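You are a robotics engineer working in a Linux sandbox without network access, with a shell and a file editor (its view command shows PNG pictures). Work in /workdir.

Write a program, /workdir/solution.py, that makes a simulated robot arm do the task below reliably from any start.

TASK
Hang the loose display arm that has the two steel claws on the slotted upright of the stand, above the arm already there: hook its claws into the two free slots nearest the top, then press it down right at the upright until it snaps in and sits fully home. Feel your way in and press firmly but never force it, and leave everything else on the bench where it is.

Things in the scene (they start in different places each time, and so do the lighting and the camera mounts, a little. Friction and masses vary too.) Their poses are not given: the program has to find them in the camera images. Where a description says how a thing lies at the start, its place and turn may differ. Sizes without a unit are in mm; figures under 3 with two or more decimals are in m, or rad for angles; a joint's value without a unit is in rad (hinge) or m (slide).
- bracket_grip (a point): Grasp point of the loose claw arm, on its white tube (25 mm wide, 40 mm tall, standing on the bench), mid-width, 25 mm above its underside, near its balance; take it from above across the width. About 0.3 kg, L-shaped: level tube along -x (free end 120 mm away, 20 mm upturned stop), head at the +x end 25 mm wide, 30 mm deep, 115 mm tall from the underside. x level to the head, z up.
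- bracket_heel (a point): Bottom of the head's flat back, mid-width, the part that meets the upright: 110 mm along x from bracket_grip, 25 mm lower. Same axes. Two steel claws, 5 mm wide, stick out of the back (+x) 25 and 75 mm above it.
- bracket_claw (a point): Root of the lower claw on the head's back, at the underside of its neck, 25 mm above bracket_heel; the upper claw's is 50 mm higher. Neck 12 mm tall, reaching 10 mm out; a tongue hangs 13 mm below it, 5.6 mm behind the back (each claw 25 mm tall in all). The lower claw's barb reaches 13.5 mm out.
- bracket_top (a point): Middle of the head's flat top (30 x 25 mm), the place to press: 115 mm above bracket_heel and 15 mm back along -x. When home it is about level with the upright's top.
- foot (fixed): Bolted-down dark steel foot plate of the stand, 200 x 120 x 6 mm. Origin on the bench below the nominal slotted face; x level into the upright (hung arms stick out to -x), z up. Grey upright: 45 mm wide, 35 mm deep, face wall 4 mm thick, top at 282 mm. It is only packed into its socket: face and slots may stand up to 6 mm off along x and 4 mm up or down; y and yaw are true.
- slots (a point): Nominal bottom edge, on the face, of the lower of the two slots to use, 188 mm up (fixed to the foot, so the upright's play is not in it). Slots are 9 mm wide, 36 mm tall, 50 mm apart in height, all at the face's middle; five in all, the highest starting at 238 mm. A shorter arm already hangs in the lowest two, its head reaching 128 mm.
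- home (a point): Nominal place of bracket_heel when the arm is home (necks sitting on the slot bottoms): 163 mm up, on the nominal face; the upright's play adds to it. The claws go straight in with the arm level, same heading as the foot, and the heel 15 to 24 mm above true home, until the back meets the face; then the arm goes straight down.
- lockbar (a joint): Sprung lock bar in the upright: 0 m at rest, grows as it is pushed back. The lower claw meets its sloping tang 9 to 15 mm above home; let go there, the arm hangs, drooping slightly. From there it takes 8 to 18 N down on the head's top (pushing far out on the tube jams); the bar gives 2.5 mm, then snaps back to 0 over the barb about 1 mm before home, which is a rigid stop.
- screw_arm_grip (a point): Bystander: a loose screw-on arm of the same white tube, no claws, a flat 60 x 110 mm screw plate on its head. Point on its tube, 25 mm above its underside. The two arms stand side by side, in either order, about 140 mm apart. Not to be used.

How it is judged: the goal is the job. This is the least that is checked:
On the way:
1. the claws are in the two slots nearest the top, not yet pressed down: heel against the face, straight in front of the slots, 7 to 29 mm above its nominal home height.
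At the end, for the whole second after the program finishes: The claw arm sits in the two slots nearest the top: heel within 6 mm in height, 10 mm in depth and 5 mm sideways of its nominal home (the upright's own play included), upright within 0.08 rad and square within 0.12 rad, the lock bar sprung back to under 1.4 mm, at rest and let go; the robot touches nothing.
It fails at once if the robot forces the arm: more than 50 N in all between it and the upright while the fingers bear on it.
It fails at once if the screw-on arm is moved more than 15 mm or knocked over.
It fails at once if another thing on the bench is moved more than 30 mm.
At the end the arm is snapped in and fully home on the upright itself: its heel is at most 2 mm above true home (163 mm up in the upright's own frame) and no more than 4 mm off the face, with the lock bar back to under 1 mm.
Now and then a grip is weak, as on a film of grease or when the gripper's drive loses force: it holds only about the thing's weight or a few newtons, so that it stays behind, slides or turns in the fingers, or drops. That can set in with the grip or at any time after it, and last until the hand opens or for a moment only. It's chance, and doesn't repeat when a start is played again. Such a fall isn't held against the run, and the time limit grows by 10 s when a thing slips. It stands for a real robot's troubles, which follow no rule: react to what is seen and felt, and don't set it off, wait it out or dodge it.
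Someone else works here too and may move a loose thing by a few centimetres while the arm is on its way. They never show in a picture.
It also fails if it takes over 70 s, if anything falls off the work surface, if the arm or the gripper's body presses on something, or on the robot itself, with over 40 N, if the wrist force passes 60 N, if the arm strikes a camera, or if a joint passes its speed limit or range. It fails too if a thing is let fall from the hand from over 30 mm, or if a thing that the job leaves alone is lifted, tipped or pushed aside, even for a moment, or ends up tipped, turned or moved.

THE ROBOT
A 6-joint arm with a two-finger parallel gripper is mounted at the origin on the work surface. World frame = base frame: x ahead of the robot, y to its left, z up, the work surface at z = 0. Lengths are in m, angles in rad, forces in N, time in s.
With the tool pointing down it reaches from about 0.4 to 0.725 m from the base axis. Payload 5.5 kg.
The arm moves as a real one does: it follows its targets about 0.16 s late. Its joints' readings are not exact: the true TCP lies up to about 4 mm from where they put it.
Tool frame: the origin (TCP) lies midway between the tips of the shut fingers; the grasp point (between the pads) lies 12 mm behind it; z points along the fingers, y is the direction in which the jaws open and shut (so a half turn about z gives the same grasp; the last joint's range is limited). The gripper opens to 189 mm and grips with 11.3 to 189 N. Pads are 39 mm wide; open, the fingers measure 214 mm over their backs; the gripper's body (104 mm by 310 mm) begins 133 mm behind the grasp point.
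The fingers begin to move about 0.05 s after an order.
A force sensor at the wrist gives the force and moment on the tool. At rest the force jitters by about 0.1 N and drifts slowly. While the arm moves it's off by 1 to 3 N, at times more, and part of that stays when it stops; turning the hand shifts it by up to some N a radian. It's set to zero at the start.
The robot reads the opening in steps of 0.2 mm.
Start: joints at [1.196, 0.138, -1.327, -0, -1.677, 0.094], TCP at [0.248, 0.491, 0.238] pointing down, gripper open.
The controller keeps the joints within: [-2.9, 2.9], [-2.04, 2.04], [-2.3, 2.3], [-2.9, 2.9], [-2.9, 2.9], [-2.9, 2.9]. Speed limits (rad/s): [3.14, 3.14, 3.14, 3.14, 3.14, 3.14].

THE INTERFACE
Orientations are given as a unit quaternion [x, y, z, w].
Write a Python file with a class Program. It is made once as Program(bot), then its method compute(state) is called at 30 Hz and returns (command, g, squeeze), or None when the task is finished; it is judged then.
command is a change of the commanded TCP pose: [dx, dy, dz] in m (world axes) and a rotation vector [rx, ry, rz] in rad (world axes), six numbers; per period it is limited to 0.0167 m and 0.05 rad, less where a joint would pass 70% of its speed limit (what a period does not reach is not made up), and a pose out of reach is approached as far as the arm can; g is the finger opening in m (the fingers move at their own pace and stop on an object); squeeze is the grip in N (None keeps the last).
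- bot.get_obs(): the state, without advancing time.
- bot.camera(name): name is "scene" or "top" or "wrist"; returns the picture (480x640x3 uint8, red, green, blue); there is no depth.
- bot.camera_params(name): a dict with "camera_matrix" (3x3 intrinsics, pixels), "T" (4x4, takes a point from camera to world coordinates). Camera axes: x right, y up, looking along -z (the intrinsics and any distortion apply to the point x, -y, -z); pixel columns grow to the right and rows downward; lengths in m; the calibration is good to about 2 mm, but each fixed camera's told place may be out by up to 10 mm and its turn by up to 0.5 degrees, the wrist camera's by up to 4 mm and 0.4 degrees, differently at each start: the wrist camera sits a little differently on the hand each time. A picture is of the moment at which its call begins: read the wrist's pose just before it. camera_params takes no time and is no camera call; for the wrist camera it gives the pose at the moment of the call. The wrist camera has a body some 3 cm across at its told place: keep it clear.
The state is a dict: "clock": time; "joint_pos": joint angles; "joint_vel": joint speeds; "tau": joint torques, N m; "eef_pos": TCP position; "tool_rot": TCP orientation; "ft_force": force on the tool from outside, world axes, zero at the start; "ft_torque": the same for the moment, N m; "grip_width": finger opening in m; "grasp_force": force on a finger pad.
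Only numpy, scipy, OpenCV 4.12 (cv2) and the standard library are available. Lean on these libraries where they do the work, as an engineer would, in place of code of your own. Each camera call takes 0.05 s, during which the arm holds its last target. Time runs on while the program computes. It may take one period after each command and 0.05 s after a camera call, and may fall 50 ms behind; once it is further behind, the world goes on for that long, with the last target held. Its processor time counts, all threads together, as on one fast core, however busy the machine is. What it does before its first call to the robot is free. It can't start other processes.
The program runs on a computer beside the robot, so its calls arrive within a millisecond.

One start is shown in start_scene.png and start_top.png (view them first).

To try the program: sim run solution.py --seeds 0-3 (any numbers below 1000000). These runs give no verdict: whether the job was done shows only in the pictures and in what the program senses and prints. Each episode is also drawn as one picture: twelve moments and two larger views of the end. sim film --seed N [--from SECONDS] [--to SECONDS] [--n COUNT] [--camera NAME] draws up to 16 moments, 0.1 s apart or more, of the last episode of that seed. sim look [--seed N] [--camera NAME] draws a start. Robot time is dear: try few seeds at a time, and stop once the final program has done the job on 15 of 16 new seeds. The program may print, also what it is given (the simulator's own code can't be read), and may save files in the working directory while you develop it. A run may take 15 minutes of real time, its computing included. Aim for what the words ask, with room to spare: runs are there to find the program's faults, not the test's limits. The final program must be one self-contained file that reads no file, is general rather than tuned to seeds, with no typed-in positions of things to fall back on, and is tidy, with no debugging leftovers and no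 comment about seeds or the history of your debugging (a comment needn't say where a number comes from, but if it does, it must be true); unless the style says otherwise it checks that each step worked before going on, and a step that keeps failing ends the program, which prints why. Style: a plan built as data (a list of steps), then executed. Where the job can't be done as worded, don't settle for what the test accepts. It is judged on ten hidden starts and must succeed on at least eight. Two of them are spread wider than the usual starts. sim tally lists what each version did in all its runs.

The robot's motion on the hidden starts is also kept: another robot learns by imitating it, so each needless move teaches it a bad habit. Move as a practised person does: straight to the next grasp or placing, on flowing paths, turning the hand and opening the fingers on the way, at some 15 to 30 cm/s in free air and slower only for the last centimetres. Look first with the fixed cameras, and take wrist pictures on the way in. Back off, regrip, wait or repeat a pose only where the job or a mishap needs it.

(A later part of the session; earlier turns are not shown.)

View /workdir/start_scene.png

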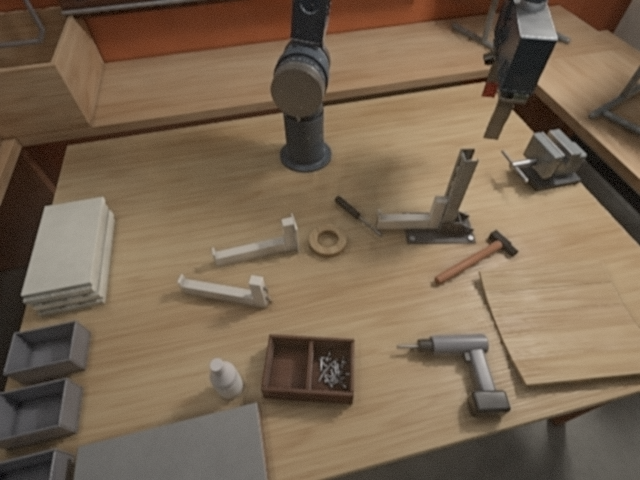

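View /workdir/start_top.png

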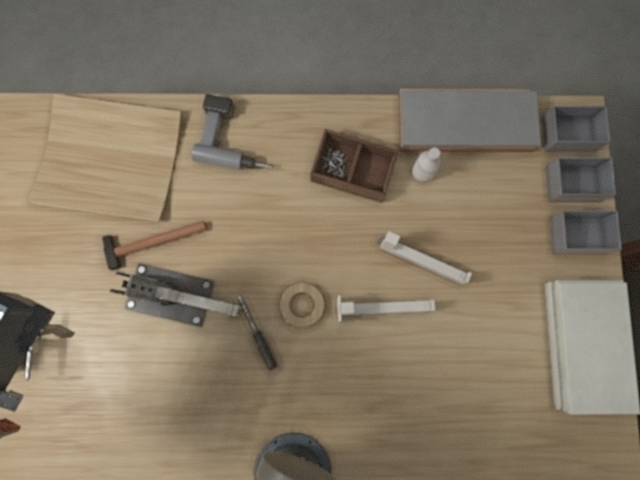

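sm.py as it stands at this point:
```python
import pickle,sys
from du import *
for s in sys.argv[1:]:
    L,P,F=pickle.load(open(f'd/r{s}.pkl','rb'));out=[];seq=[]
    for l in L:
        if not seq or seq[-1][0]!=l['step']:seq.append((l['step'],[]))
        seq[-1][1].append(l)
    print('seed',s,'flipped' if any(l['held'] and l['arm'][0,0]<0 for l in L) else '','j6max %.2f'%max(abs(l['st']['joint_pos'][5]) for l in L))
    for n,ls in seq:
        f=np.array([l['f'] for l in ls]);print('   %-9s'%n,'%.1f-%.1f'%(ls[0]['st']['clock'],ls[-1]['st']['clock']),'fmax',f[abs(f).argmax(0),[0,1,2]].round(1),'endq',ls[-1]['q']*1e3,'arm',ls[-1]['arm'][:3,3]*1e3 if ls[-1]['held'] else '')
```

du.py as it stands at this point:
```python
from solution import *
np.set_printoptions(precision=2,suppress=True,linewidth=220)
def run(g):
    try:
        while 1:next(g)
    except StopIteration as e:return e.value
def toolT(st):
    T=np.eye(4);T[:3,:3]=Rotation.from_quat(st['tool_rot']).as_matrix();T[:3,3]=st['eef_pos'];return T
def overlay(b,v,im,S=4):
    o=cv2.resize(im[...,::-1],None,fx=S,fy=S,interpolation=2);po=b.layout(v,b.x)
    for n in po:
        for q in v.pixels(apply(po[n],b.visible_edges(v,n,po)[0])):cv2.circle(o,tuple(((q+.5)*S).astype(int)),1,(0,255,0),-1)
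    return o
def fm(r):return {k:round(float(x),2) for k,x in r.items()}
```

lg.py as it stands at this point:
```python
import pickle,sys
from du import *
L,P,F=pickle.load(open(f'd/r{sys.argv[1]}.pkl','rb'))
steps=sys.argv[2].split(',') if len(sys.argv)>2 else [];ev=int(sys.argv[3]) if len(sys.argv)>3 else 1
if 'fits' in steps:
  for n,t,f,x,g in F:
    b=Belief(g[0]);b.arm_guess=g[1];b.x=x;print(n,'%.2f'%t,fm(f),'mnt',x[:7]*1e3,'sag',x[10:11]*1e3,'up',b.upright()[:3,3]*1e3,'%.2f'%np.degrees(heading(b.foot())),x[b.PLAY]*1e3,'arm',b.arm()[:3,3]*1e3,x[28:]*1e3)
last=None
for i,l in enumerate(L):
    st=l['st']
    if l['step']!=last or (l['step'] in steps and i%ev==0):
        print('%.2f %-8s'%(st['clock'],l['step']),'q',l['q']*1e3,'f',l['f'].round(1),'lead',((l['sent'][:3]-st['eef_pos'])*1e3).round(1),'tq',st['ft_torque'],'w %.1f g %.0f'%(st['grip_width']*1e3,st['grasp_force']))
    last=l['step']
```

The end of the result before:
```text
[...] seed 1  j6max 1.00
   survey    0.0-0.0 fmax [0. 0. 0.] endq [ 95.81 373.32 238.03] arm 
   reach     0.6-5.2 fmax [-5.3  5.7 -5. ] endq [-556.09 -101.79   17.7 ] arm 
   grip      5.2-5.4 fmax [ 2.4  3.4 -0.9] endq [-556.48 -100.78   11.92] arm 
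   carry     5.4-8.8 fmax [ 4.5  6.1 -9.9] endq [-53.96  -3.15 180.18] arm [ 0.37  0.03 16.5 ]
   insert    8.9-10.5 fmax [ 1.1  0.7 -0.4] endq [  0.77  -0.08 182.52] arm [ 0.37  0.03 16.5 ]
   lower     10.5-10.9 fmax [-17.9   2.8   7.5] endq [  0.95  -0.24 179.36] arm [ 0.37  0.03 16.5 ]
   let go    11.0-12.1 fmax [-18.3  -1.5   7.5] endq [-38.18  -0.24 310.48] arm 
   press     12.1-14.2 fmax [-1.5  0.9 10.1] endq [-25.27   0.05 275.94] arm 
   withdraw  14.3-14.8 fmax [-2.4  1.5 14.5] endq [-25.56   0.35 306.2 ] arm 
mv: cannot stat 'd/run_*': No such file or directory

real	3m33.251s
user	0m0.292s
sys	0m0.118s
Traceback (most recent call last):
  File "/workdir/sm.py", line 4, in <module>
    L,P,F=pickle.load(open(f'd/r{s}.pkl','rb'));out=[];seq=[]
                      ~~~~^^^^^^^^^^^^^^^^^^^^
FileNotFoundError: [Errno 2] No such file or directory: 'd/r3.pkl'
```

```bash
cd /workdir; python3 sm.py 10; python3 lg.py 0 fits,insert 3 | cut -c1-230 | head -110; python3 lg.py 10 fits,insert 4| cut -c1-230 | head -80
```

```bash
cd /workdir; cat > ov.py <<'E'
import pickle,sys
from du import *
L,P,F=pickle.load(open(f'd/r{sys.argv[1]}.pkl','rb'));I=[]
for k in map(int,sys.argv[2].split(',')):
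    n,t,f,x,g=[q for q in F if q[0]==k][-1];b=Belief(g[0]);b.arm_guess=g[1];b.held=g[2];b.x=x
    _,st,p,im=P[k if k>2 else 0];v=View(im,p,toolT(st),st['grip_width']);o=overlay(b,v,im,3)
    x0=int(sys.argv[3]) if len(sys.argv)>3 else 170
    I.append(o[:1080,x0*3:x0*3+900]);cv2.putText(I[-1],str(k),(5,30),0,1,(255,255,255),2)
if len(I)%2:I.append(I[0]*0)
cv2.imwrite('d/a.png',np.vstack([np.hstack(I[i:i+2]) for i in range(0,len(I),2)]))
E
python3 ov.py 0 5,7,12,22
```

View /workdir/d/a.png

```text
seed 10 flipped j6max 2.05
   survey    0.0-0.0 fmax [0. 0. 0.] endq [314.17 345.62 238.03] arm 
   reach     0.3-4.8 fmax [-4.3 -3.4  5.3] endq [-427.    -40.26   17.16] arm 
   grip      4.9-5.1 fmax [ 1.1 -1.1 -0.7] endq [-427.25  -40.67   12.48] arm 
   carry     5.1-7.4 fmax [  5.1  -4.7 -10.6] endq [-43.74   0.59 179.99] arm [ 0.35  0.05 14.39]
   insert    7.5-17.1 fmax [-17.6  22.3 -16.6] endq [ -5.01  -1.38 183.98] arm [ 0.35  0.05 14.39]
   lower     17.1-17.9 fmax [-8.3 -2.5  5.3] endq [ -5.05   2.05 172.27] arm [ 0.35  0.05 14.39]
   let go    18.0-19.0 fmax [-8.4 -2.2  6.3] endq [-39.14   1.36 302.7 ] arm 
   press     19.1-20.9 fmax [ 2.4  3.  10.9] endq [-25.47  -0.02 275.56] arm 
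   withdraw  20.9-21.4 fmax [ 1.7  3.5 16.4] endq [-25.59   0.06 304.8 ] arm 
2 0.30 {'left': 1.0, 'right': 1.0} mnt [-0.8   1.61 -0.56  1.08  0.44 -3.28  0.36] sag [-0.] up [516. 213.   0.] 72.00 [0. 0.] arm [ 562. -392.    0.] [0. 0. 0.]
3 1.22 {'foot': 1.0, 'upright': 0.7} mnt [-1.45  1.36 -0.9   2.04 -1.8  -3.27 -1.11] sag [0.33] up [505.14 206.76   2.28] 72.82 [-0.44  2.28] arm [ 562. -392.    0.] [0. 0. 0.]
4 1.43 {'foot': 1.0, 'upright': 0.85} mnt [-1.61  1.37 -0.93  2.   -2.36 -3.19 -1.23] sag [0.43] up [505.74 207.05   2.32] 72.85 [-0.55  2.32] arm [ 562. -392.    0.] [0. 0. 0.]
5 1.68 {'foot': 1.0, 'upright': 0.67} mnt [-1.84  1.4  -0.89  1.91 -3.16 -3.08 -1.04] sag [0.32] up [506.16 207.62   2.03] 72.91 [-0.61  2.03] arm [ 562. -392.    0.] [0. 0. 0.]
6 1.93 {'foot': 1.0, 'upright': 0.82} mnt [-1.91  1.39 -0.87  1.93 -3.38 -3.03 -0.99] sag [0.32] up [506.23 208.12   2.06] 72.89 [-0.61  2.06] arm [ 562. -392.    0.] [0. 0. 0.]
7 2.18 {'foot': 1.0, 'upright': 0.88} mnt [-1.98  1.35 -0.85  2.09 -3.63 -3.   -0.92] sag [0.22] up [506.37 208.28   1.89] 72.91 [-0.66  1.89] arm [ 562. -392.    0.] [0. 0. 0.]
8 2.93 {'arm': 0.61} mnt [-1.98  1.34 -0.81  2.13 -3.62 -3.   -0.75] sag [0.29] up [506.38 208.28   1.94] 72.91 [-0.67  1.94] arm [ 551.69 -395.16   -0.  ] [ 0.  -0.  29.3]
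9 3.18 {'arm': 0.61} mnt [-1.98  1.34 -0.8   2.13 -3.63 -3.   -0.73] sag [0.34] up [506.37 208.28   1.95] 72.91 [-0.66  1.95] arm [ 552.03 -395.29   -0.  ] [  0.    -0.   -15.61]
10 3.40 {'arm': 0.64} mnt [-1.98  1.33 -0.74  2.16 -3.61 -2.99 -0.48] sag [0.46] up [506.39 208.32   2.01] 72.92 [-0.68  2.01] arm [ 552.1  -395.11   -0.  ] [  0.    -0.   -16.75]
11 3.65 {'arm': 0.64} mnt [-1.98  1.34 -0.67  2.15 -3.64 -2.96 -0.23] sag [0.51] up [506.44 208.4    2.06] 72.93 [-0.69  2.06] arm [ 552.24 -394.93   -0.  ] [  0.     0.   -16.92]
12 3.90 {'arm': 0.5} mnt [-1.99  1.35 -0.61  2.09 -3.67 -2.92  0.03] sag [0.48] up [506.53 208.55   2.12] 72.94 [-0.71  2.12] arm [ 552.36 -394.74    0.  ] [  0.     0.   -16.54]
12 4.00 {'arm': 0.64} mnt [-1.98  1.34 -0.65  2.11 -3.61 -2.96 -0.14] sag [0.64] up [506.45 208.41   2.1 ] 72.92 [-0.69  2.1 ] arm [ 553.74 -393.92   -0.  ] [ 0.   -0.    0.38]
13 4.15 {'arm': 0.5} mnt [-1.96  1.36 -0.64  2.03 -3.55 -2.96 -0.11] sag [0.74] up [506.46 208.43   2.13] 72.93 [-0.7   2.13] arm [ 553.82 -393.91   -0.  ] [ 0.  -0.   0.8]
13 4.25 {'arm': 0.5} mnt [-1.96  1.37 -0.64  2.03 -3.56 -2.96 -0.11] sag [0.78] up [506.46 208.41   2.13] 72.92 [-0.7   2.13] arm [ 553.92 -393.82   -0.  ] [ 0.   -0.    0.58]
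14 4.40 {'arm': 0.5} mnt [-1.92  1.39 -0.65  1.94 -3.42 -2.96 -0.11] sag [0.58] up [506.44 208.47   2.16] 72.92 [-0.73  2.16] arm [ 553.63 -393.64   -0.  ] [ 0.   -0.   -2.03]
14 4.50 {'arm': 0.5} mnt [-1.96  1.38 -0.66  1.96 -3.56 -2.96 -0.17] sag [0.68] up [506.44 208.41   2.13] 72.92 [-0.7   2.13] arm [ 552.3  -394.22   -0.  ] [ 0.    0.   -1.88]
15 4.65 {'arm': 0.5} mnt [-1.93  1.35 -0.63  2.1  -3.44 -2.95 -0.06] sag [0.69] up [506.47 208.47   2.13] 72.92 [-0.72  2.13] arm [ 553.71 -393.74   -0.  ] [ 0.   -0.   -1.91]
15 4.75 {'arm': 0.3} mnt [-1.98  1.35 -0.61  2.1  -3.63 -2.96  0.01] sag [0.92] up [506.47 208.4    2.12] 72.93 [-0.69  2.12] arm [ 564.4  -386.76   -0.  ] [-0.   0.  -4.7]
16 4.90 {'arm': 0.5} mnt [-1.94  1.29 -0.76  2.31 -3.5  -2.95 -0.6 ] sag [0.37] up [506.5  208.41   1.97] 72.93 [-0.71  1.97] arm [ 553.85 -393.88   -0.  ] [ 0.   -0.    1.52]
16 5.00 {'arm': 0.6} mnt [-1.98  1.35 -0.67  2.1  -3.63 -2.95 -0.23] sag [0.59] up [506.43 208.41   2.09] 72.93 [-0.69  2.09] arm [ 557.38 -391.66   -0.  ] [ 0.    0.   -0.16]
17 5.15 {'arm': 0.6} mnt [-1.99  1.35 -0.76  2.1  -3.64 -2.96 -0.58] sag [0.3] up [506.41 208.41   2.01] 72.93 [-0.69  2.01] arm [ 557.37 -391.82    0.  ] [-0.    0.    0.94]
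18 5.53 {'arm': 0.55} mnt [-2.39  1.35 -0.77  2.07 -4.95 -2.75 -0.61] sag [0.26] up [506.32 208.44   1.97] 72.94 [-0.68  1.97] arm [ 2.49  0.03 14.52] [-0.53  0.05 -0.2 ]
19 5.85 {'arm': 0.65} mnt [-2.44  1.36 -0.8   2.03 -5.09 -2.75 -0.71] sag [0.2] up [506.31 208.45   1.95] 72.94 [-0.68  1.95] arm [ 2.47  0.04 14.42] [-0.6   0.15 -0.21]
20 6.17 {'arm': 0.62} mnt [-2.46  1.37 -0.82  2.01 -5.17 -2.77 -0.78] sag [0.17] up [506.3  208.45   1.93] 72.94 [-0.68  1.93] arm [ 2.47  0.04 14.36] [-0.66  0.2  -0.19]
21 6.48 {'arm': 0.65} mnt [-2.49  1.38 -0.85  1.97 -5.26 -2.79 -0.91] sag [0.09] up [506.29 208.46   1.9 ] 72.94 [-0.68  1.9 ] arm [ 2.41  0.05 14.2 ] [-0.7   0.34 -0.18]
22 6.80 {'arm': 0.75} mnt [-2.54  1.4  -0.91  1.88 -5.4  -2.77 -1.12] sag [-0.05] up [506.27 208.46   1.85] 72.94 [-0.68  1.85] arm [ 2.3   0.06 13.91] [-0.75  0.73 -0.19]
23 7.12 {'arm': 0.7, 'foot': 0.67} mnt [-2.72  0.93 -0.69  3.77 -6.04 -2.79 -0.51] sag [-0.18] up [506.37 208.74   1.92] 72.97 [-0.72  1.92] arm [ 2.46  0.05 13.42] [-0.56  0.72 -0.17]
24 7.43 {'arm': 0.5} mnt [-2.74  0.95 -0.72  3.7  -6.09 -2.75 -0.61] sag [-0.22] up [506.36 208.74   1.9 ] 72.97 [-0.72  1.9 ] arm [ 2.54  0.06 13.34] [-0.53  0.87 -0.2 ]
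25 7.75 {'arm': 0.5} mnt [-2.73  0.95 -0.72  3.71 -6.09 -2.74 -0.62] sag [-0.21] up [506.36 208.74   1.9 ] 72.97 [-0.72  1.9 ] arm [ 2.    0.06 13.37] [-0.52  1.1  -0.21]
26 8.07 {'arm': 0.5} mnt [-2.76  0.95 -0.74  3.69 -6.16 -2.75 -0.68] sag [-0.23] up [506.35 208.74   1.88] 72.97 [-0.72  1.88] arm [ 2.08  0.06 13.35] [-0.55  1.05 -0.21]
27 8.38 {'arm': 0.5} mnt [-2.77  0.96 -0.76  3.66 -6.19 -2.73 -0.75] sag [-0.25] up [506.35 208.74   1.87] 72.97 [-0.72  1.87] arm [ 2.4   0.06 13.32] [-0.53  0.97 -0.22]
28 8.70 {'arm': 0.5} mnt [-2.78  0.97 -0.78  3.63 -6.23 -2.71 -0.82] sag [-0.26] up [506.34 208.74   1.85] 72.97 [-0.72  1.85] arm [ 2.44  0.06 13.29] [-0.51  1.03 -0.24]
0.00 survey   q [181.23 340.3  238.04] f [0. 0. 0.] lead [0. 0. 0.] tq [-0. -0.  0.] w 188.5 g 0
0.30 reach    q [181.23 340.3  238.03] f [-0.   0.1 -0. ] lead [ 1.8 -3.6  2.4] tq [-0. -0.  0.] w 188.5 g 0
5.18 grip     q [-561.2  -223.33   15.73] f [-0.5 -1.3 -0.9] lead [ 1.7  1.5 -4.3] tq [-0.01 -0.03 -0.01] w 58.0 g 0
5.42 carry    q [-642.58 -153.65   -2.09] f [-3.4  0.9  8.7] lead [1.1 1.7 0. ] tq [-0.7   0.91 -0.01] w 24.7 g 100
8.77 insert   q [-47.63   2.12 178.78] f [-2.  -0.7  0.1] lead [ 7.3 19.6  2.7] tq [-0.35  0.11 -0.04] w 24.7 g 100
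8.87 insert   q [-36.95   1.34 179.94] f [ 0.3  0.3 -0.1] lead [ 5.1 13.3  1.7] tq [-0.07 -0.02 -0.05] w 24.7 g 100
8.97 insert   q [-28.87   0.83 180.89] f [-0.5 -0.1  0.6] lead [3.6 9.2 0.8] tq [-0.11  0.   -0.05] w 24.7 g 100
9.07 insert   q [-23.44   0.53 181.49] f [-0.3  0.  -0.3] lead [2.5 6.5 0.2] tq [-0.15  0.02 -0.05] w 24.7 g 100
9.17 insert   q [-19.64   0.38 181.83] f [ 0.1 -0.2 -0.3] lead [ 1.8  4.7 -0.1] tq [-0.17  0.02 -0.05] w 24.7 g 100
9.27 insert   q [-16.99   0.31 182.01] f [ 0.  -0.4  0.2] lead [ 1.5  3.9 -0.3] tq [-0.19  0.02 -0.04] w 24.7 g 100
9.37 insert   q [-14.91   0.28 182.12] f [-0.1 -0.4 -0.1] lead [ 1.4  3.6 -0.4] tq [-0.2   0.03 -0.04] w 24.7 g 100
9.47 insert   q [-13.04   0.28 182.17] f [-0.5 -0.2  0.1] lead [ 1.4  3.6 -0.4] tq [-0.22  0.03 -0.04] w 24.7 g 100
9.57 insert   q [-11.03   0.03 182.24] f [-0.2 -0.3  0.2] lead [ 1.1  3.4 -0.4] tq [-0.2   0.02 -0.04] w 24.7 g 100
9.67 insert   q [ -9.1   -0.12 182.28] f [-0.7  0.1  0.1] lead [ 0.9  3.4 -0.5] tq [-0.22  0.04 -0.05] w 24.7 g 100
9.77 insert   q [ -7.25  -0.17 182.29] f [-0.3  0.2  0.2] lead [ 0.9  3.3 -0.5] tq [-0.23  0.04 -0.05] w 24.7 g 100
9.87 insert   q [ -5.65  -0.2  182.26] f [-15.4   1.    3.7] lead [-0.3  0.3 -0.5] tq [-4.35  1.47 -0.04] w 24.7 g 100
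9.97 insert   q [ -5.63  -0.22 181.98] f [-30.6   1.4  10.9] lead [-0.8  0.4 -0.3] tq [-8.05  2.79  0.11] w 24.7 g 100
10.07 insert   q [ -5.63  -0.22 181.98] f [-30.6   1.1  11.1] lead [-1.4  0.6 -0.3] tq [-8.05  2.78  0.11] w 24.7 g 100
10.17 insert   q [ -5.63  -0.22 181.98] f [-30.5   1.4  11.3] lead [-2.   0.8 -0.3] tq [-8.05  2.78  0.11] w 24.7 g 100
10.27 insert   q [ -5.61  -0.23 182.11] f [-29.7   1.5   8.5] lead [-2.6  0.9 -0.4] tq [-8.06  2.86  0.13] w 24.7 g 100
10.37 insert   q [ -5.59  -0.27 182.39] f [-30.1   1.5  -9.9] lead [-3.2  1.1 -0.6] tq [-8.6   2.99  0.23] w 24.7 g 100
10.47 insert   q [ -5.6   -0.33 182.75] f [-28.9   0.5 -11.4] lead [-3.2  1.1 -0.9] tq [-8.51  2.82  0.26] w 24.7 g 100
10.57 insert   q [ -5.58  -0.32 183.19] f [-32.3  -0.6 -12.8] lead [-2.6  0.9 -1.4] tq [-9.52  2.69  0.14] w 24.7 g 100
10.67 insert   q [ -5.58  -0.32 183.21] f [-31.9  -0.8 -12.6] lead [-2.   0.7 -1.4] tq [-9.51  2.68  0.14] w 24.7 g 100
10.77 insert   q [ -5.58  -0.32 183.21] f [-31.9  -0.6 -12.5] lead [-1.4  0.6 -1.4] tq [-9.5   2.68  0.14] w 24.7 g 100
10.87 insert   q [ -5.58  -0.32 183.2 ] f [-31.9  -0.8 -12.6] lead [-0.9  0.4 -1.4] tq [-9.51  2.69  0.14] w 24.7 g 100
10.97 insert   q [ -5.58  -0.33 183.21] f [-32.   -0.6 -12.5] lead [-0.3  0.2 -1.4] tq [-9.51  2.69  0.14] w 24.7 g 100
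11.07 insert   q [ -5.58  -0.33 183.1 ] f [-30.9  -0.3  -1.7] lead [ 0.3  0.  -1.3] tq [-9.04  2.67  0.19] w 24.7 g 100
11.17 insert   q [ -5.6   -0.3  182.82] f [-31.6   0.7   9.1] lead [ 0.9 -0.1 -1. ] tq [-8.64  2.72  0.11] w 24.7 g 100
11.27 insert   q [ -5.64  -0.21 182.35] f [-31.   -1.2  13. ] lead [ 1.5 -0.3 -0.6] tq [-8.25  2.11 -0.08] w 24.7 g 100
11.37 insert   q [ -5.64  -0.31 182.2 ] f [-34.2   2.8  14.1] lead [ 1.8 -0.4 -0.5] tq [-8.73  3.43  0.23] w 24.7 g 100
11.47 insert   q [ -5.64  -0.47 182.06] f [-31.2   4.8  11.8] lead [ 2.2 -0.5 -0.4] tq [-7.98  3.84  0.36] w 24.7 g 100
11.57 insert   q [ -5.65  -0.73 181.84] f [-30.7   6.8  11. ] lead [ 2.4 -0.6 -0.2] tq [-7.6   4.41  0.57] w 24.7 g 100
11.67 insert   q [ -5.65  -1.08 181.59] f [-29.7   7.3   8.3] lead [ 2.2 -0.5  0.4] tq [-7.36  4.43  0.58] w 24.7 g 100
11.77 insert   q [ -5.66  -1.34 181.46] f [-28.2   7.6   5.1] lead [ 2.  -0.4  1.1] tq [-7.05  4.4   0.61] w 24.7 g 100
11.87 insert   q [ -5.68  -1.32 181.5 ] f [-27.1   7.8  -1. ] lead [ 2.  -0.4  1.7] tq [-6.77  4.17  0.58] w 24.7 g 100
11.97 insert   q [ -5.7   -1.28 181.54] f [-25.6   6.5  -8.1] lead [ 2.  -0.5  2.2] tq [-6.64  3.68  0.48] w 24.7 g 100
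12.07 insert   q [ -5.7   -1.32 181.79] f [-26.8   3.6 -10.2] lead [ 2.  -0.5  2.5] tq [-7.06  3.24  0.24] w 24.7 g 100
12.17 insert   q [ -5.69  -1.39 182.24] f [-27.8   2.  -11.9] lead [ 1.9 -0.4  2.7] tq [-7.61  2.83  0.04] w 24.7 g 100
12.27 insert   q [ -5.72  -1.48 182.82] f [-25.8   3.1 -11.9] lead [ 1.8 -0.4  2.7] tq [-6.9   3.02  0.19] w 24.7 g 100
12.37 insert   q [ -5.72  -1.49 183.4 ] f [-25.    2.9 -11.5] lead [ 1.3 -0.2  2.1] tq [-6.82  3.    0.19] w 24.7 g 100
12.47 insert   q [ -5.72  -1.47 183.56] f [-23.6   2.6 -10.8] lead [ 0.7 -0.1  2. ] tq [-6.47  2.74  0.14] w 24.7 g 100
12.57 insert   q [ -5.72  -1.46 183.57] f [-23.1   2.3 -10.8] lead [0.1 0.1 2. ] tq [-6.34  2.62  0.12] w 24.7 g 100
12.67 insert   q [ -5.72  -1.46 183.57] f [-23.2   2.4 -10.6] lead [-0.4  0.3  2. ] tq [-6.28  2.56  0.1 ] w 24.7 g 100
12.77 insert   q [ -5.73  -1.46 183.57] f [-23.    2.  -10.5] lead [-1.   0.4  2. ] tq [-6.24  2.53  0.1 ] w 24.7 g 100
12.87 insert   q [ -5.71  -1.51 183.91] f [-23.    2.9 -10.9] lead [-1.6  0.6  1.6] tq [-6.22  2.78  0.2 ] w 24.7 g 100
12.97 insert   q [ -5.69  -1.57 184.62] f [-22.    3.5 -10.6] lead [-2.2  0.8  1. ] tq [-5.95  2.96  0.29] w 24.7 g 100
13.07 insert   q [ -5.66  -1.63 185.36] f [-21.1   4.2 -10.9] lead [-2.7  0.9  0.3] tq [-5.82  3.18  0.39] w 24.7 g 100
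13.17 insert   q [ -5.61  -1.6  186.06] f [-25.9   2.6 -12.3] lead [-3.2  1.  -0.3] tq [-7.41  3.06  0.28] w 24.7 g 100
13.27 insert   q [ -5.58  -1.59 186.76] f [-29.9   1.  -13.3] lead [-3.7  1.2 -1. ] tq [-8.75  2.98  0.22] w 24.7 g 100
13.37 insert   q [ -5.61  -1.45 187.04] f [-28.3  -3.6 -15.1] lead [-4.   1.3 -1.2] tq [-8.8   1.61 -0.22] w 24.7 g 100
13.47 insert   q [ -5.65  -1.24 187.14] f [-27.2  -8.2 -16.3] lead [-4.   1.3 -1.5] tq [-8.99  0.38 -0.74] w 24.7 g 100
13.57 insert   q [ -5.69  -1.03 187.21] f [-25.5 -11.6 -16.1] lead [-3.6  1.2 -2.2] tq [-8.81 -0.59 -1.16] w 24.7 g 100
13.67 insert   q [ -5.69  -0.79 187.18] f [-21.9 -13.  -13. ] lead [-3.3  1.2 -2.7] tq [-7.8  -1.1  -1.31] w 24.7 g 100
13.77 insert   q [ -5.65  -0.73 187.08] f [-23.9 -11.9  -6.2] lead [-3.3  1.1 -3.2] tq [-8.1  -0.75 -1.2 ] w 24.7 g 100
13.87 insert   q [ -5.63  -0.68 186.93] f [-24.1  -9.   -0.9] lead [-3.3  1.1 -3.6] tq [-7.88 -0.22 -0.87] w 24.7 g 100
13.97 insert   q [ -5.63  -0.48 186.71] f [-25.2  -6.6   4.3] lead [-3.1  1.  -4. ] tq [-7.71  0.26 -0.61] w 24.7 g 100
14.07 insert   q [ -5.63  -0.46 186.47] f [-26.5  -5.6   8.6] lead [-3.1  1.  -4.4] tq [-7.71  0.57 -0.5 ] w 24.7 g 100
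14.17 insert   q [ -5.66  -0.38 186.12] f [-25.6  -3.5  10.7] lead [-3.   1.  -4.6] tq [-7.11  1.05 -0.28] w 24.7 g 100
14.27 insert   q [ -5.66  -0.25 185.52] f [-25.8  -2.4  10.7] lead [-2.9  1.  -4.6] tq [-6.93  1.31 -0.17] w 24.7 g 100
14.37 insert   q [ -5.66  -0.11 184.91] f [-25.6  -2.   10.8] lead [-2.8  1.  -4.6] tq [-6.93  1.44 -0.13] w 24.7 g 100
14.47 insert   q [ -5.66  -0.01 184.28] f [-25.5  -1.8  10.8] lead [-2.7  0.9 -4.6] tq [-6.83  1.57 -0.08] w 24.7 g 100
14.57 insert   q [ -5.66   0.05 183.66] f [-25.5  -1.5  10.9] lead [-2.7  0.9 -4.6] tq [-6.77  1.65 -0.04] w 24.7 g 100
14.67 insert   q [ -5.66   0.1  183.04] f [-25.4  -1.3  10.7] lead [-2.6  0.9 -4.6] tq [-6.73  1.71 -0.02] w 24.7 g 100
14.77 insert   q [ -5.66   0.13 182.43] f [-25.   -1.2  10.6] lead [-2.6  0.9 -4.6] tq [-6.7   1.75 -0.01] w 24.7 g 100
14.87 insert   q [ -5.67   0.15 181.83] f [-25.1  -0.7  10. ] lead [-2.   0.7 -4. ] tq [-6.71  1.81  0.02] w 24.7 g 100
14.97 insert   q [ -5.66   0.13 181.69] f [-26.6  -0.4  10.8] lead [-1.5  0.6 -3.8] tq [-7.01  2.03  0.05] w 24.7 g 100
15.07 insert   q [ -5.64   0.15 181.7 ] f [-27.9  -0.9  10.9] lead [-0.9  0.4 -3.8] tq [-7.49  2.02 -0.  ] w 24.7 g 100
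15.17 insert   q [ -5.64   0.17 181.7 ] f [-28.9  -1.4  11.3] lead [-0.4  0.2 -3.8] tq [-7.83  1.93 -0.07] w 24.7 g 100
15.27 insert   q [ -5.63   0.19 181.7 ] f [-29.9  -2.3  11.4] lead [ 0.1  0.1 -3.8] tq [-8.13  1.84 -0.14] w 24.7 g 100
15.37 insert   q [ -5.65   0.29 181.33] f [-29.2  -1.8  12. ] lead [ 0.7 -0.1 -3.5] tq [-7.89  1.73 -0.18] w 24.7 g 100
15.47 insert   q [ -5.65   0.41 180.61] f [-28.1  -1.7  11.4] lead [ 1.3 -0.3 -2.8] tq [-7.53  1.79 -0.12] w 24.7 g 100
15.57 insert   q [ -5.66   0.52 179.86] f [-26.7  -1.5  11.1] lead [ 1.9 -0.5 -2.2] tq [-7.13  1.75 -0.1 ] w 24.7 g 100
15.67 insert   q [ -5.67   0.59 179.1 ] f [-22.7  -0.4   9.4] lead [ 2.5 -0.6 -1.5] tq [-6.02  1.77 -0.01] w 24.7 g 100
15.77 insert   q [ -5.69   0.5  178.31] f [-18.7   0.4   8. ] lead [ 2.9 -0.8 -0.7] tq [-4.87  1.68  0.04] w 24.7 g 100
15.87 insert   q [ -5.69   0.31 177.9 ] f [-19.5   4.3   6.9] lead [ 3.2 -0.9 -0.3] tq [-4.9   2.78  0.32] w 24.7 g 100
15.97 insert   q [ -5.71  -0.01 177.64] f [-18.2   5.3   4.4] lead [ 3.3 -0.9  0. ] tq [-4.49  2.91  0.41] w 24.7 g 100
16.07 insert   q [ -5.73  -0.36 177.45] f [-19.    6.8   2.7] lead [ 3.3 -0.9  0.7] tq [-4.46  3.35  0.58] w 24.7 g 100
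2 0.33 {'left': 1.0, 'right': 0.94} mnt [ 2.04  1.    2.05  0.52 -1.51 -1.22 -1.34] sag [0.] up [522. 112.   0.] 78.14 [0. 0.] arm [ 466. -312.    0.] [0. 0. 0.]
3 1.51 {'foot': 0.98, 'upright': 0.72} mnt [ 1.59  0.82  1.87  1.21 -3.03 -1.22 -2.14] sag [0.06] up [522.27 107.02   1.84] 77.58 [-4.34  1.84] arm [ 466. -312.    0.] [0. 0. 0.]
4 1.73 {'foot': 1.0, 'upright': 0.75} mnt [ 1.48  0.83  1.87  1.17 -3.41 -1.18 -2.12] sag [-0.01] up [522.39 107.25   2.15] 77.54 [-4.37  2.15] arm [ 466. -312.    0.] [0. 0. 0.]
5 1.98 {'foot': 1.0, 'upright': 0.69} mnt [ 1.49  0.77  1.84  1.42 -3.38 -1.1  -2.26] sag [0.01] up [522.56 107.96   2.38] 77.55 [-4.33  2.38] arm [ 466. -312.    0.] [0. 0. 0.]
6 2.23 {'foot': 0.99, 'upright': 0.86} mnt [ 1.5   0.64  1.84  1.93 -3.36 -1.06 -2.34] sag [0.06] up [522.7  108.24   2.41] 77.52 [-4.43  2.41] arm [ 466. -312.    0.] [0. 0. 0.]
7 2.48 {'foot': 0.93, 'upright': 0.81} mnt [ 1.52  0.59  1.8   2.14 -3.28 -1.06 -2.52] sag [-0.02] up [522.7  108.29   2.42] 77.54 [-4.46  2.42] arm [ 466. -312.    0.] [0. 0. 0.]
8 2.76 {'arm': 0.92} mnt [ 1.52  0.6   1.83  2.11 -3.27 -1.06 -2.39] sag [0.] up [522.7  108.29   2.45] 77.54 [-4.47  2.45] arm [ 465.93 -316.77    0.  ] [0.   0.   4.61]
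9 2.98 {'arm': 0.68} mnt [ 1.56  0.63  1.87  1.99 -3.14 -1.06 -2.23] sag [-0.08] up [522.7  108.32   2.45] 77.54 [-4.53  2.45] arm [ 466.02 -316.43    0.  ] [0.   0.   4.68]
10 3.23 {'arm': 0.51} mnt [ 1.62  0.66  1.93  1.85 -2.92 -1.06 -1.99] sag [-0.15] up [522.72 108.36   2.45] 77.53 [-4.6   2.45] arm [ 466.13 -316.14    0.01] [0.   0.   4.62]
10 3.33 {'arm': 0.56} mnt [ 1.59  0.67  1.9   1.81 -3.05 -1.06 -2.1 ] sag [-0.13] up [522.7  108.33   2.45] 77.53 [-4.56  2.45] arm [ 466.14 -315.91    0.  ] [ 0.    0.   -0.03]
11 3.48 {'arm': 0.5} mnt [ 1.64  0.71  1.92  1.65 -2.88 -1.05 -1.99] sag [-0.18] up [522.72 108.34   2.45] 77.54 [-4.6   2.45] arm [ 466.34 -315.81    0.01] [0.   0.   0.22]
11 3.58 {'arm': 0.5} mnt [ 1.64  0.71  1.93  1.65 -2.87 -1.06 -1.95] sag [-0.13] up [522.71 108.33   2.47] 77.53 [-4.59  2.47] arm [ 466.62 -315.93    0.01] [0.   0.   0.17]
12 3.73 {'arm': 0.55} mnt [ 1.64  0.69  1.91  1.73 -2.86 -1.04 -2.05] sag [-0.15] up [522.74 108.34   2.45] 77.54 [-4.6   2.45] arm [ 466.36 -315.85    0.  ] [0.   0.   0.31]
12 3.83 {'arm': 0.5} mnt [ 1.65  0.71  1.93  1.65 -2.85 -1.06 -1.96] sag [-0.05] up [522.71 108.33   2.48] 77.53 [-4.59  2.48] arm [ 466.72 -316.04    0.  ] [ 0.   -0.   -0.27]
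13 3.98 {'arm': 0.55} mnt [ 1.67  0.69  1.89  1.76 -2.77 -1.03 -2.12] sag [-0.16] up [522.77 108.37   2.43] 77.55 [-4.6   2.43] arm [ 466.34 -315.81    0.01] [0.   0.   1.44]
13 4.08 {'arm': 0.55} mnt [ 1.63  0.71  1.9   1.65 -2.9  -1.06 -2.06] sag [-0.07] up [522.71 108.33   2.45] 77.53 [-4.58  2.45] arm [ 466.82 -315.94    0.  ] [ 0.   -0.    2.24]
14 4.22 {'arm': 0.5} mnt [ 1.7   0.64  1.89  1.97 -2.68 -1.02 -2.16] sag [-0.25] up [522.79 108.37   2.42] 77.55 [-4.6   2.42] arm [ 466.41 -315.8     0.01] [0.  0.  0.7]
14 4.33 {'arm': 0.6} mnt [ 1.58  0.67  1.9   1.81 -3.07 -1.06 -2.1 ] sag [-0.11] up [522.69 108.33   2.45] 77.54 [-4.56  2.45] arm [ 470.14 -318.01    0.  ] [-0.    0.    0.66]
15 4.47 {'arm': 0.6} mnt [ 1.57  0.68  1.86  1.78 -3.1  -1.06 -2.23] sag [-0.19] up [522.69 108.34   2.43] 77.54 [-4.56  2.43] arm [ 470.1  -317.97    0.01] [-0.    0.    1.13]
16 4.72 {'arm': 0.6} mnt [ 1.58  0.66  1.78  1.86 -3.09 -1.06 -2.55] sag [-0.34] up [522.68 108.33   2.36] 77.54 [-4.56  2.36] arm [ 470.08 -317.97    0.01] [-0.    0.    1.11]
17 5.21 {'arm': 0.55} mnt [ 1.33  0.69  1.71  1.76 -3.84 -0.87 -2.83] sag [-0.45] up [522.63 108.37   2.3 ] 77.55 [-4.53  2.3 ] arm [ 0.01  0.03 14.59] [-0.47  0.34 -0.2 ]
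18 5.53 {'arm': 0.5} mnt [ 1.31  0.7   1.64  1.72 -3.9  -0.86 -3.08] sag [-0.55] up [522.62 108.38   2.24] 77.55 [-4.53  2.24] arm [-0.03  0.04 14.39] [-0.51  0.67 -0.21]
19 5.84 {'arm': 0.55} mnt [ 1.3   0.71  1.62  1.68 -3.95 -0.86 -3.16] sag [-0.57] up [522.62 108.38   2.22] 77.55 [-4.53  2.22] arm [-0.1   0.04 14.37] [-0.54  0.86 -0.21]
20 6.16 {'arm': 0.5} mnt [ 1.29  0.71  1.62  1.68 -3.97 -0.83 -3.17] sag [-0.56] up [522.62 108.39   2.22] 77.55 [-4.53  2.22] arm [-0.09  0.04 14.4 ] [-0.51  0.82 -0.25]
21 6.47 {'arm': 0.5} mnt [ 1.28  0.71  1.61  1.66 -3.99 -0.87 -3.22] sag [-0.57] up [522.62 108.39   2.21] 77.55 [-4.53  2.21] arm [-0.1   0.04 14.4 ] [-0.57  0.86 -0.21]
22 6.79 {'arm': 0.5} mnt [ 1.27  0.71  1.61  1.67 -4.03 -0.83 -3.19] sag [-0.55] up [522.62 108.39   2.21] 77.55 [-4.53  2.21] arm [-0.15  0.04 14.44] [-0.56  0.74 -0.25]
23 7.11 {'arm': 0.5} mnt [ 1.26  0.71  1.6   1.66 -4.05 -0.82 -3.24] sag [-0.56] up [522.61 108.39   2.2 ] 77.55 [-4.53  2.2 ] arm [ 0.14  0.05 14.44] [-0.56  0.67 -0.26]
24 7.42 {'arm': 0.5} mnt [ 1.25  0.71  1.58  1.65 -4.08 -0.8  -3.31] sag [-0.58] up [522.61 108.39   2.19] 77.55 [-4.53  2.19] arm [ 0.35  0.05 14.39] [-0.55  0.65 -0.28]
0.00 survey   q [314.17 345.62 238.03] f [0. 0. 0.] lead [0. 0. 0.] tq [-0.  0.  0.] w 188.5 g 0
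0.33 reach    q [314.17 345.62 238.03] f [0.2 0.  0.3] lead [ 1.7 -3.8  2.1] tq [-0.    0.01 -0.  ] w 188.5 g 0
4.86 grip     q [-427.08  -40.39   15.87] f [ 0.8 -1.1 -0.5] lead [ 0.1 -0.5 -4.4] tq [-0.    0.01 -0.01] w 58.0 g 0
5.09 carry    q [-389.05   62.39   -2.46] f [0.1 1.4 7.6] lead [-0.2 -0.2  0.2] tq [-0.08  0.67 -0.02] w 24.7 g 100
7.46 insert   q [-41.12   1.09 179.62] f [ 0.   0.  -0.1] lead [ 4.1 13.9  2.3] tq [ 0.06  0.01 -0.05] w 24.7 g 100
7.53 insert   q [-36.11   1.5  179.56] f [-0.7  0.5 -0.2] lead [ 4.1 11.5  2.3] tq [ 0.02  0.09 -0.02] w 24.7 g 100
7.66 insert   q [-27.48   0.72 180.81] f [-0.2 -0.6  0. ] lead [2.7 8.1 1.1] tq [ 0.    0.01 -0.03] w 24.7 g 100
7.79 insert   q [-21.19   0.3  181.63] f [ 0.2  0.1 -0.2] lead [1.5 5.2 0.3] tq [-0.01  0.02 -0.04] w 24.7 g 100
7.92 insert   q [-16.94   0.13 182.02] f [-0.5  0.  -0. ] lead [ 0.9  3.4 -0.1] tq [-0.02  0.03 -0.03] w 24.7 g 100
8.06 insert   q [-14.02   0.06 182.2 ] f [-0.4  0.3 -0.1] lead [ 0.7  2.9 -0.2] tq [-0.04  0.05 -0.03] w 24.7 g 100
8.19 insert   q [-11.51   0.02 182.28] f [-0.1  0.4 -0.1] lead [ 0.6  2.9 -0.3] tq [-0.06  0.05 -0.04] w 24.7 g 100
8.32 insert   q [ -9.09  -0.   182.32] f [-0.5 -0.   0.3] lead [ 0.6  2.8 -0.4] tq [-0.05  0.05 -0.04] w 24.7 g 100
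8.46 insert   q [ -6.68  -0.01 182.34] f [-0.2 -0.3 -0.1] lead [ 0.6  2.8 -0.4] tq [-0.06  0.04 -0.04] w 24.7 g 100
8.59 insert   q [ -5.11  -0.02 182.28] f [-7.2  0.6  2.3] lead [-0.4  0.3 -0.5] tq [-2.    0.63 -0.02] w 24.7 g 100
8.72 insert   q [ -5.12  -0.02 182.27] f [-6.6  0.5  2.5] lead [-1.1  0.4 -0.5] tq [-1.67  0.53 -0.02] w 24.7 g 100
8.86 insert   q [ -5.12  -0.02 182.26] f [-6.6  0.3  2.5] lead [-1.9  0.6 -0.5] tq [-1.66  0.53 -0.02] w 24.7 g 100
8.99 insert   q [ -5.12  -0.02 182.27] f [-6.3  0.2  1.4] lead [-2.7  0.8 -0.5] tq [-1.68  0.46 -0.02] w 24.7 g 100
9.12 insert   q [ -5.09  -0.18 183.01] f [-7.2  0.5 -2.5] lead [-3.5  0.9 -1.2] tq [-2.21  0.72 -0.04] w 24.7 g 100
9.26 insert   q [ -5.07  -0.39 183.83] f [-9.6  0.6 -3. ] lead [-2.8  0.7 -2. ] tq [-2.93  0.84 -0.05] w 24.7 g 100
9.39 insert   q [ -5.07  -0.39 183.85] f [-9.7  0.3 -3. ] lead [-2.1  0.6 -2. ] tq [-2.94  0.82 -0.05] w 24.7 g 100
9.53 insert   q [ -5.06  -0.4  183.85] f [-9.3  0.4 -3.2] lead [-1.3  0.4 -2. ] tq [-2.95  0.81 -0.05] w 24.7 g 100
9.66 insert   q [ -5.07  -0.39 183.85] f [-9.5  0.3 -3.2] lead [-0.5  0.2 -2. ] tq [-2.93  0.82 -0.05] w 24.7 g 100
9.79 insert   q [ -5.12  -0.32 183.21] f [-5.2 -0.4  1.8] lead [ 0.4  0.1 -1.4] tq [-1.37  0.24 -0.07] w 24.7 g 100
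9.93 insert   q [ -5.14  -0.1  182.13] f [-1.2  0.3  0.1] lead [ 1.4  0.1 -0.4] tq [-0.25  0.06 -0.04] w 24.7 g 100
10.06 insert   q [ -5.11  -0.41 181.92] f [-11.8   2.8   1.7] lead [ 1.6 -0.2 -0.3] tq [-3.09  1.48  0.17] w 24.7 g 100
10.19 insert   q [ -5.11  -0.53 181.81] f [-16.6   4.2   2.5] lead [ 2.2 -0.4 -0.2] tq [-4.34  2.15  0.27] w 24.7 g 100
10.32 insert   q [ -5.14  -0.95 181.66] f [-16.3   5.3   1.3] lead [ 2.3 -0.4  0.1] tq [-4.12  2.41  0.41] w 24.7 g 100
10.46 insert   q [ -5.17  -1.31 181.6 ] f [-14.8   6.2  -1.3] lead [ 1.9 -0.3  0.9] tq [-3.62  2.56  0.54] w 24.7 g 100
10.59 insert   q [ -5.21  -1.28 181.76] f [-14.    5.6  -7. ] lead [ 1.9 -0.3  1.5] tq [-3.71  2.31  0.48] w 24.7 g 100
10.72 insert   q [ -5.24  -1.27 182.35] f [-13.3   5.6  -6.9] lead [ 1.9 -0.3  1.7] tq [-3.55  2.27  0.49] w 24.7 g 100
10.86 insert   q [ -5.24  -1.28 183.15] f [-13.3   5.6  -7.1] lead [ 1.9 -0.3  1.7] tq [-3.5   2.29  0.51] w 24.7 g 100
10.99 insert   q [ -5.24  -1.28 183.95] f [-13.2   5.6  -6.6] lead [ 1.7 -0.2  1.5] tq [-3.49  2.29  0.51] w 24.7 g 100
11.12 insert   q [ -5.24  -1.25 184.48] f [-12.2   4.9  -5.8] lead [ 0.9 -0.1  1. ] tq [-3.21  2.01  0.44] w 24.7 g 100
11.26 insert   q [ -5.24  -1.23 184.48] f [-11.5   4.9  -5.8] lead [0.2 0.1 1. ] tq [-3.03  1.84  0.39] w 24.7 g 100
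11.39 insert   q [ -5.24  -1.23 184.49] f [-11.1   4.4  -5.6] lead [-0.6  0.3  1. ] tq [-2.99  1.8   0.37] w 24.7 g 100
11.53 insert   q [ -5.23  -1.29 184.9 ] f [-12.4   5.2  -6.3] lead [-1.4  0.4  0.6] tq [-3.23  2.15  0.45] w 24.7 g 100
11.66 insert   q [ -5.2   -1.35 185.94] f [-11.3   4.7  -6.2] lead [-2.3  0.6 -0.4] tq [-3.01  2.19  0.43] w 24.7 g 100
11.79 insert   q [ -5.25  -1.37 186.93] f [-15.4   4.3 -13.9] lead [-3.   0.8 -1.3] tq [-4.7   2.45  0.32] w 24.7 g 100
11.93 insert   q [ -5.35  -1.16 187.2 ] f [-11.6  -1.9 -15.7] lead [-3.4  0.9 -1.6] tq [-4.33  0.65 -0.3 ] w 24.7 g 100
12.06 insert   q [ -5.47  -0.92 187.46] f [ -7.3  -8.  -16.2] lead [-3.8  1.  -1.8] tq [-3.78 -1.1  -0.9 ] w 24.7 g 100
12.19 insert   q [ -5.6   -0.39 187.78] f [ -3.5  -7.  -13.4] lead [-3.6  1.  -2.5] tq [-2.61 -1.11 -0.77] w 24.7 g 100
12.32 insert   q [ -5.8    0.45 187.67] f [ 1.4 -3.3 -8.1] lead [-2.6  1.8 -3.2] tq [-0.83 -0.58 -0.37] w 24.7 g 100
12.46 insert   q [ -5.62   1.98 186.79] f [-0.6  0.2  0.4] lead [-1.1  2.3 -3.1] tq [-0.05  0.06 -0.04] w 24.7 g 100
12.59 insert   q [ -5.08   2.48 185.57] f [-6.9 -1.   2.5] lead [-1.   0.2 -2.7] tq [-1.34  0.13 -0.17] w 24.7 g 100
12.72 insert   q [ -5.13   2.73 184.61] f [-4.4 -1.5  2. ] lead [-0.7  0.3 -2.5] tq [-0.84 -0.05 -0.18] w 24.7 g 100
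12.86 insert   q [ -5.14   2.77 183.5 ] f [-3.7 -2.3  2.1] lead [-0.7  0.2 -2.2] tq [-0.67 -0.33 -0.3 ] w 24.7 g 100
12.99 insert   q [ -5.15   2.82 182.47] f [-2.9 -3.3  2.4] lead [-0.6  0.2 -2. ] tq [-0.54 -0.59 -0.39] w 24.7 g 100
13.12 insert   q [ -5.04   2.87 181.72] f [-6.6 -4.4  4.2] lead [-0.6  0.1 -2. ] tq [-1.48 -0.66 -0.48] w 24.7 g 100
13.26 insert   q [ -5.04   2.87 180.94] f [-6.5 -4.4  3.9] lead [-0.6  0.1 -2. ] tq [-1.5  -0.66 -0.48] w 24.7 g 100
13.39 insert   q [ -5.03   2.87 180.14] f [-6.8 -4.4  4. ] lead [-0.6  0.1 -2. ] tq [-1.51 -0.67 -0.48] w 24.7 g 100
13.53 insert   q [ -5.04   2.87 179.35] f [-6.5 -4.3  4. ] lead [-0.2  0.  -1.6] tq [-1.51 -0.66 -0.48] w 24.7 g 100
13.66 insert   q [ -5.03   2.83 179.04] f [-7.7 -3.3  4.2] lead [ 0.6 -0.1 -1.3] tq [-1.75 -0.31 -0.4 ] w 24.7 g 100
```

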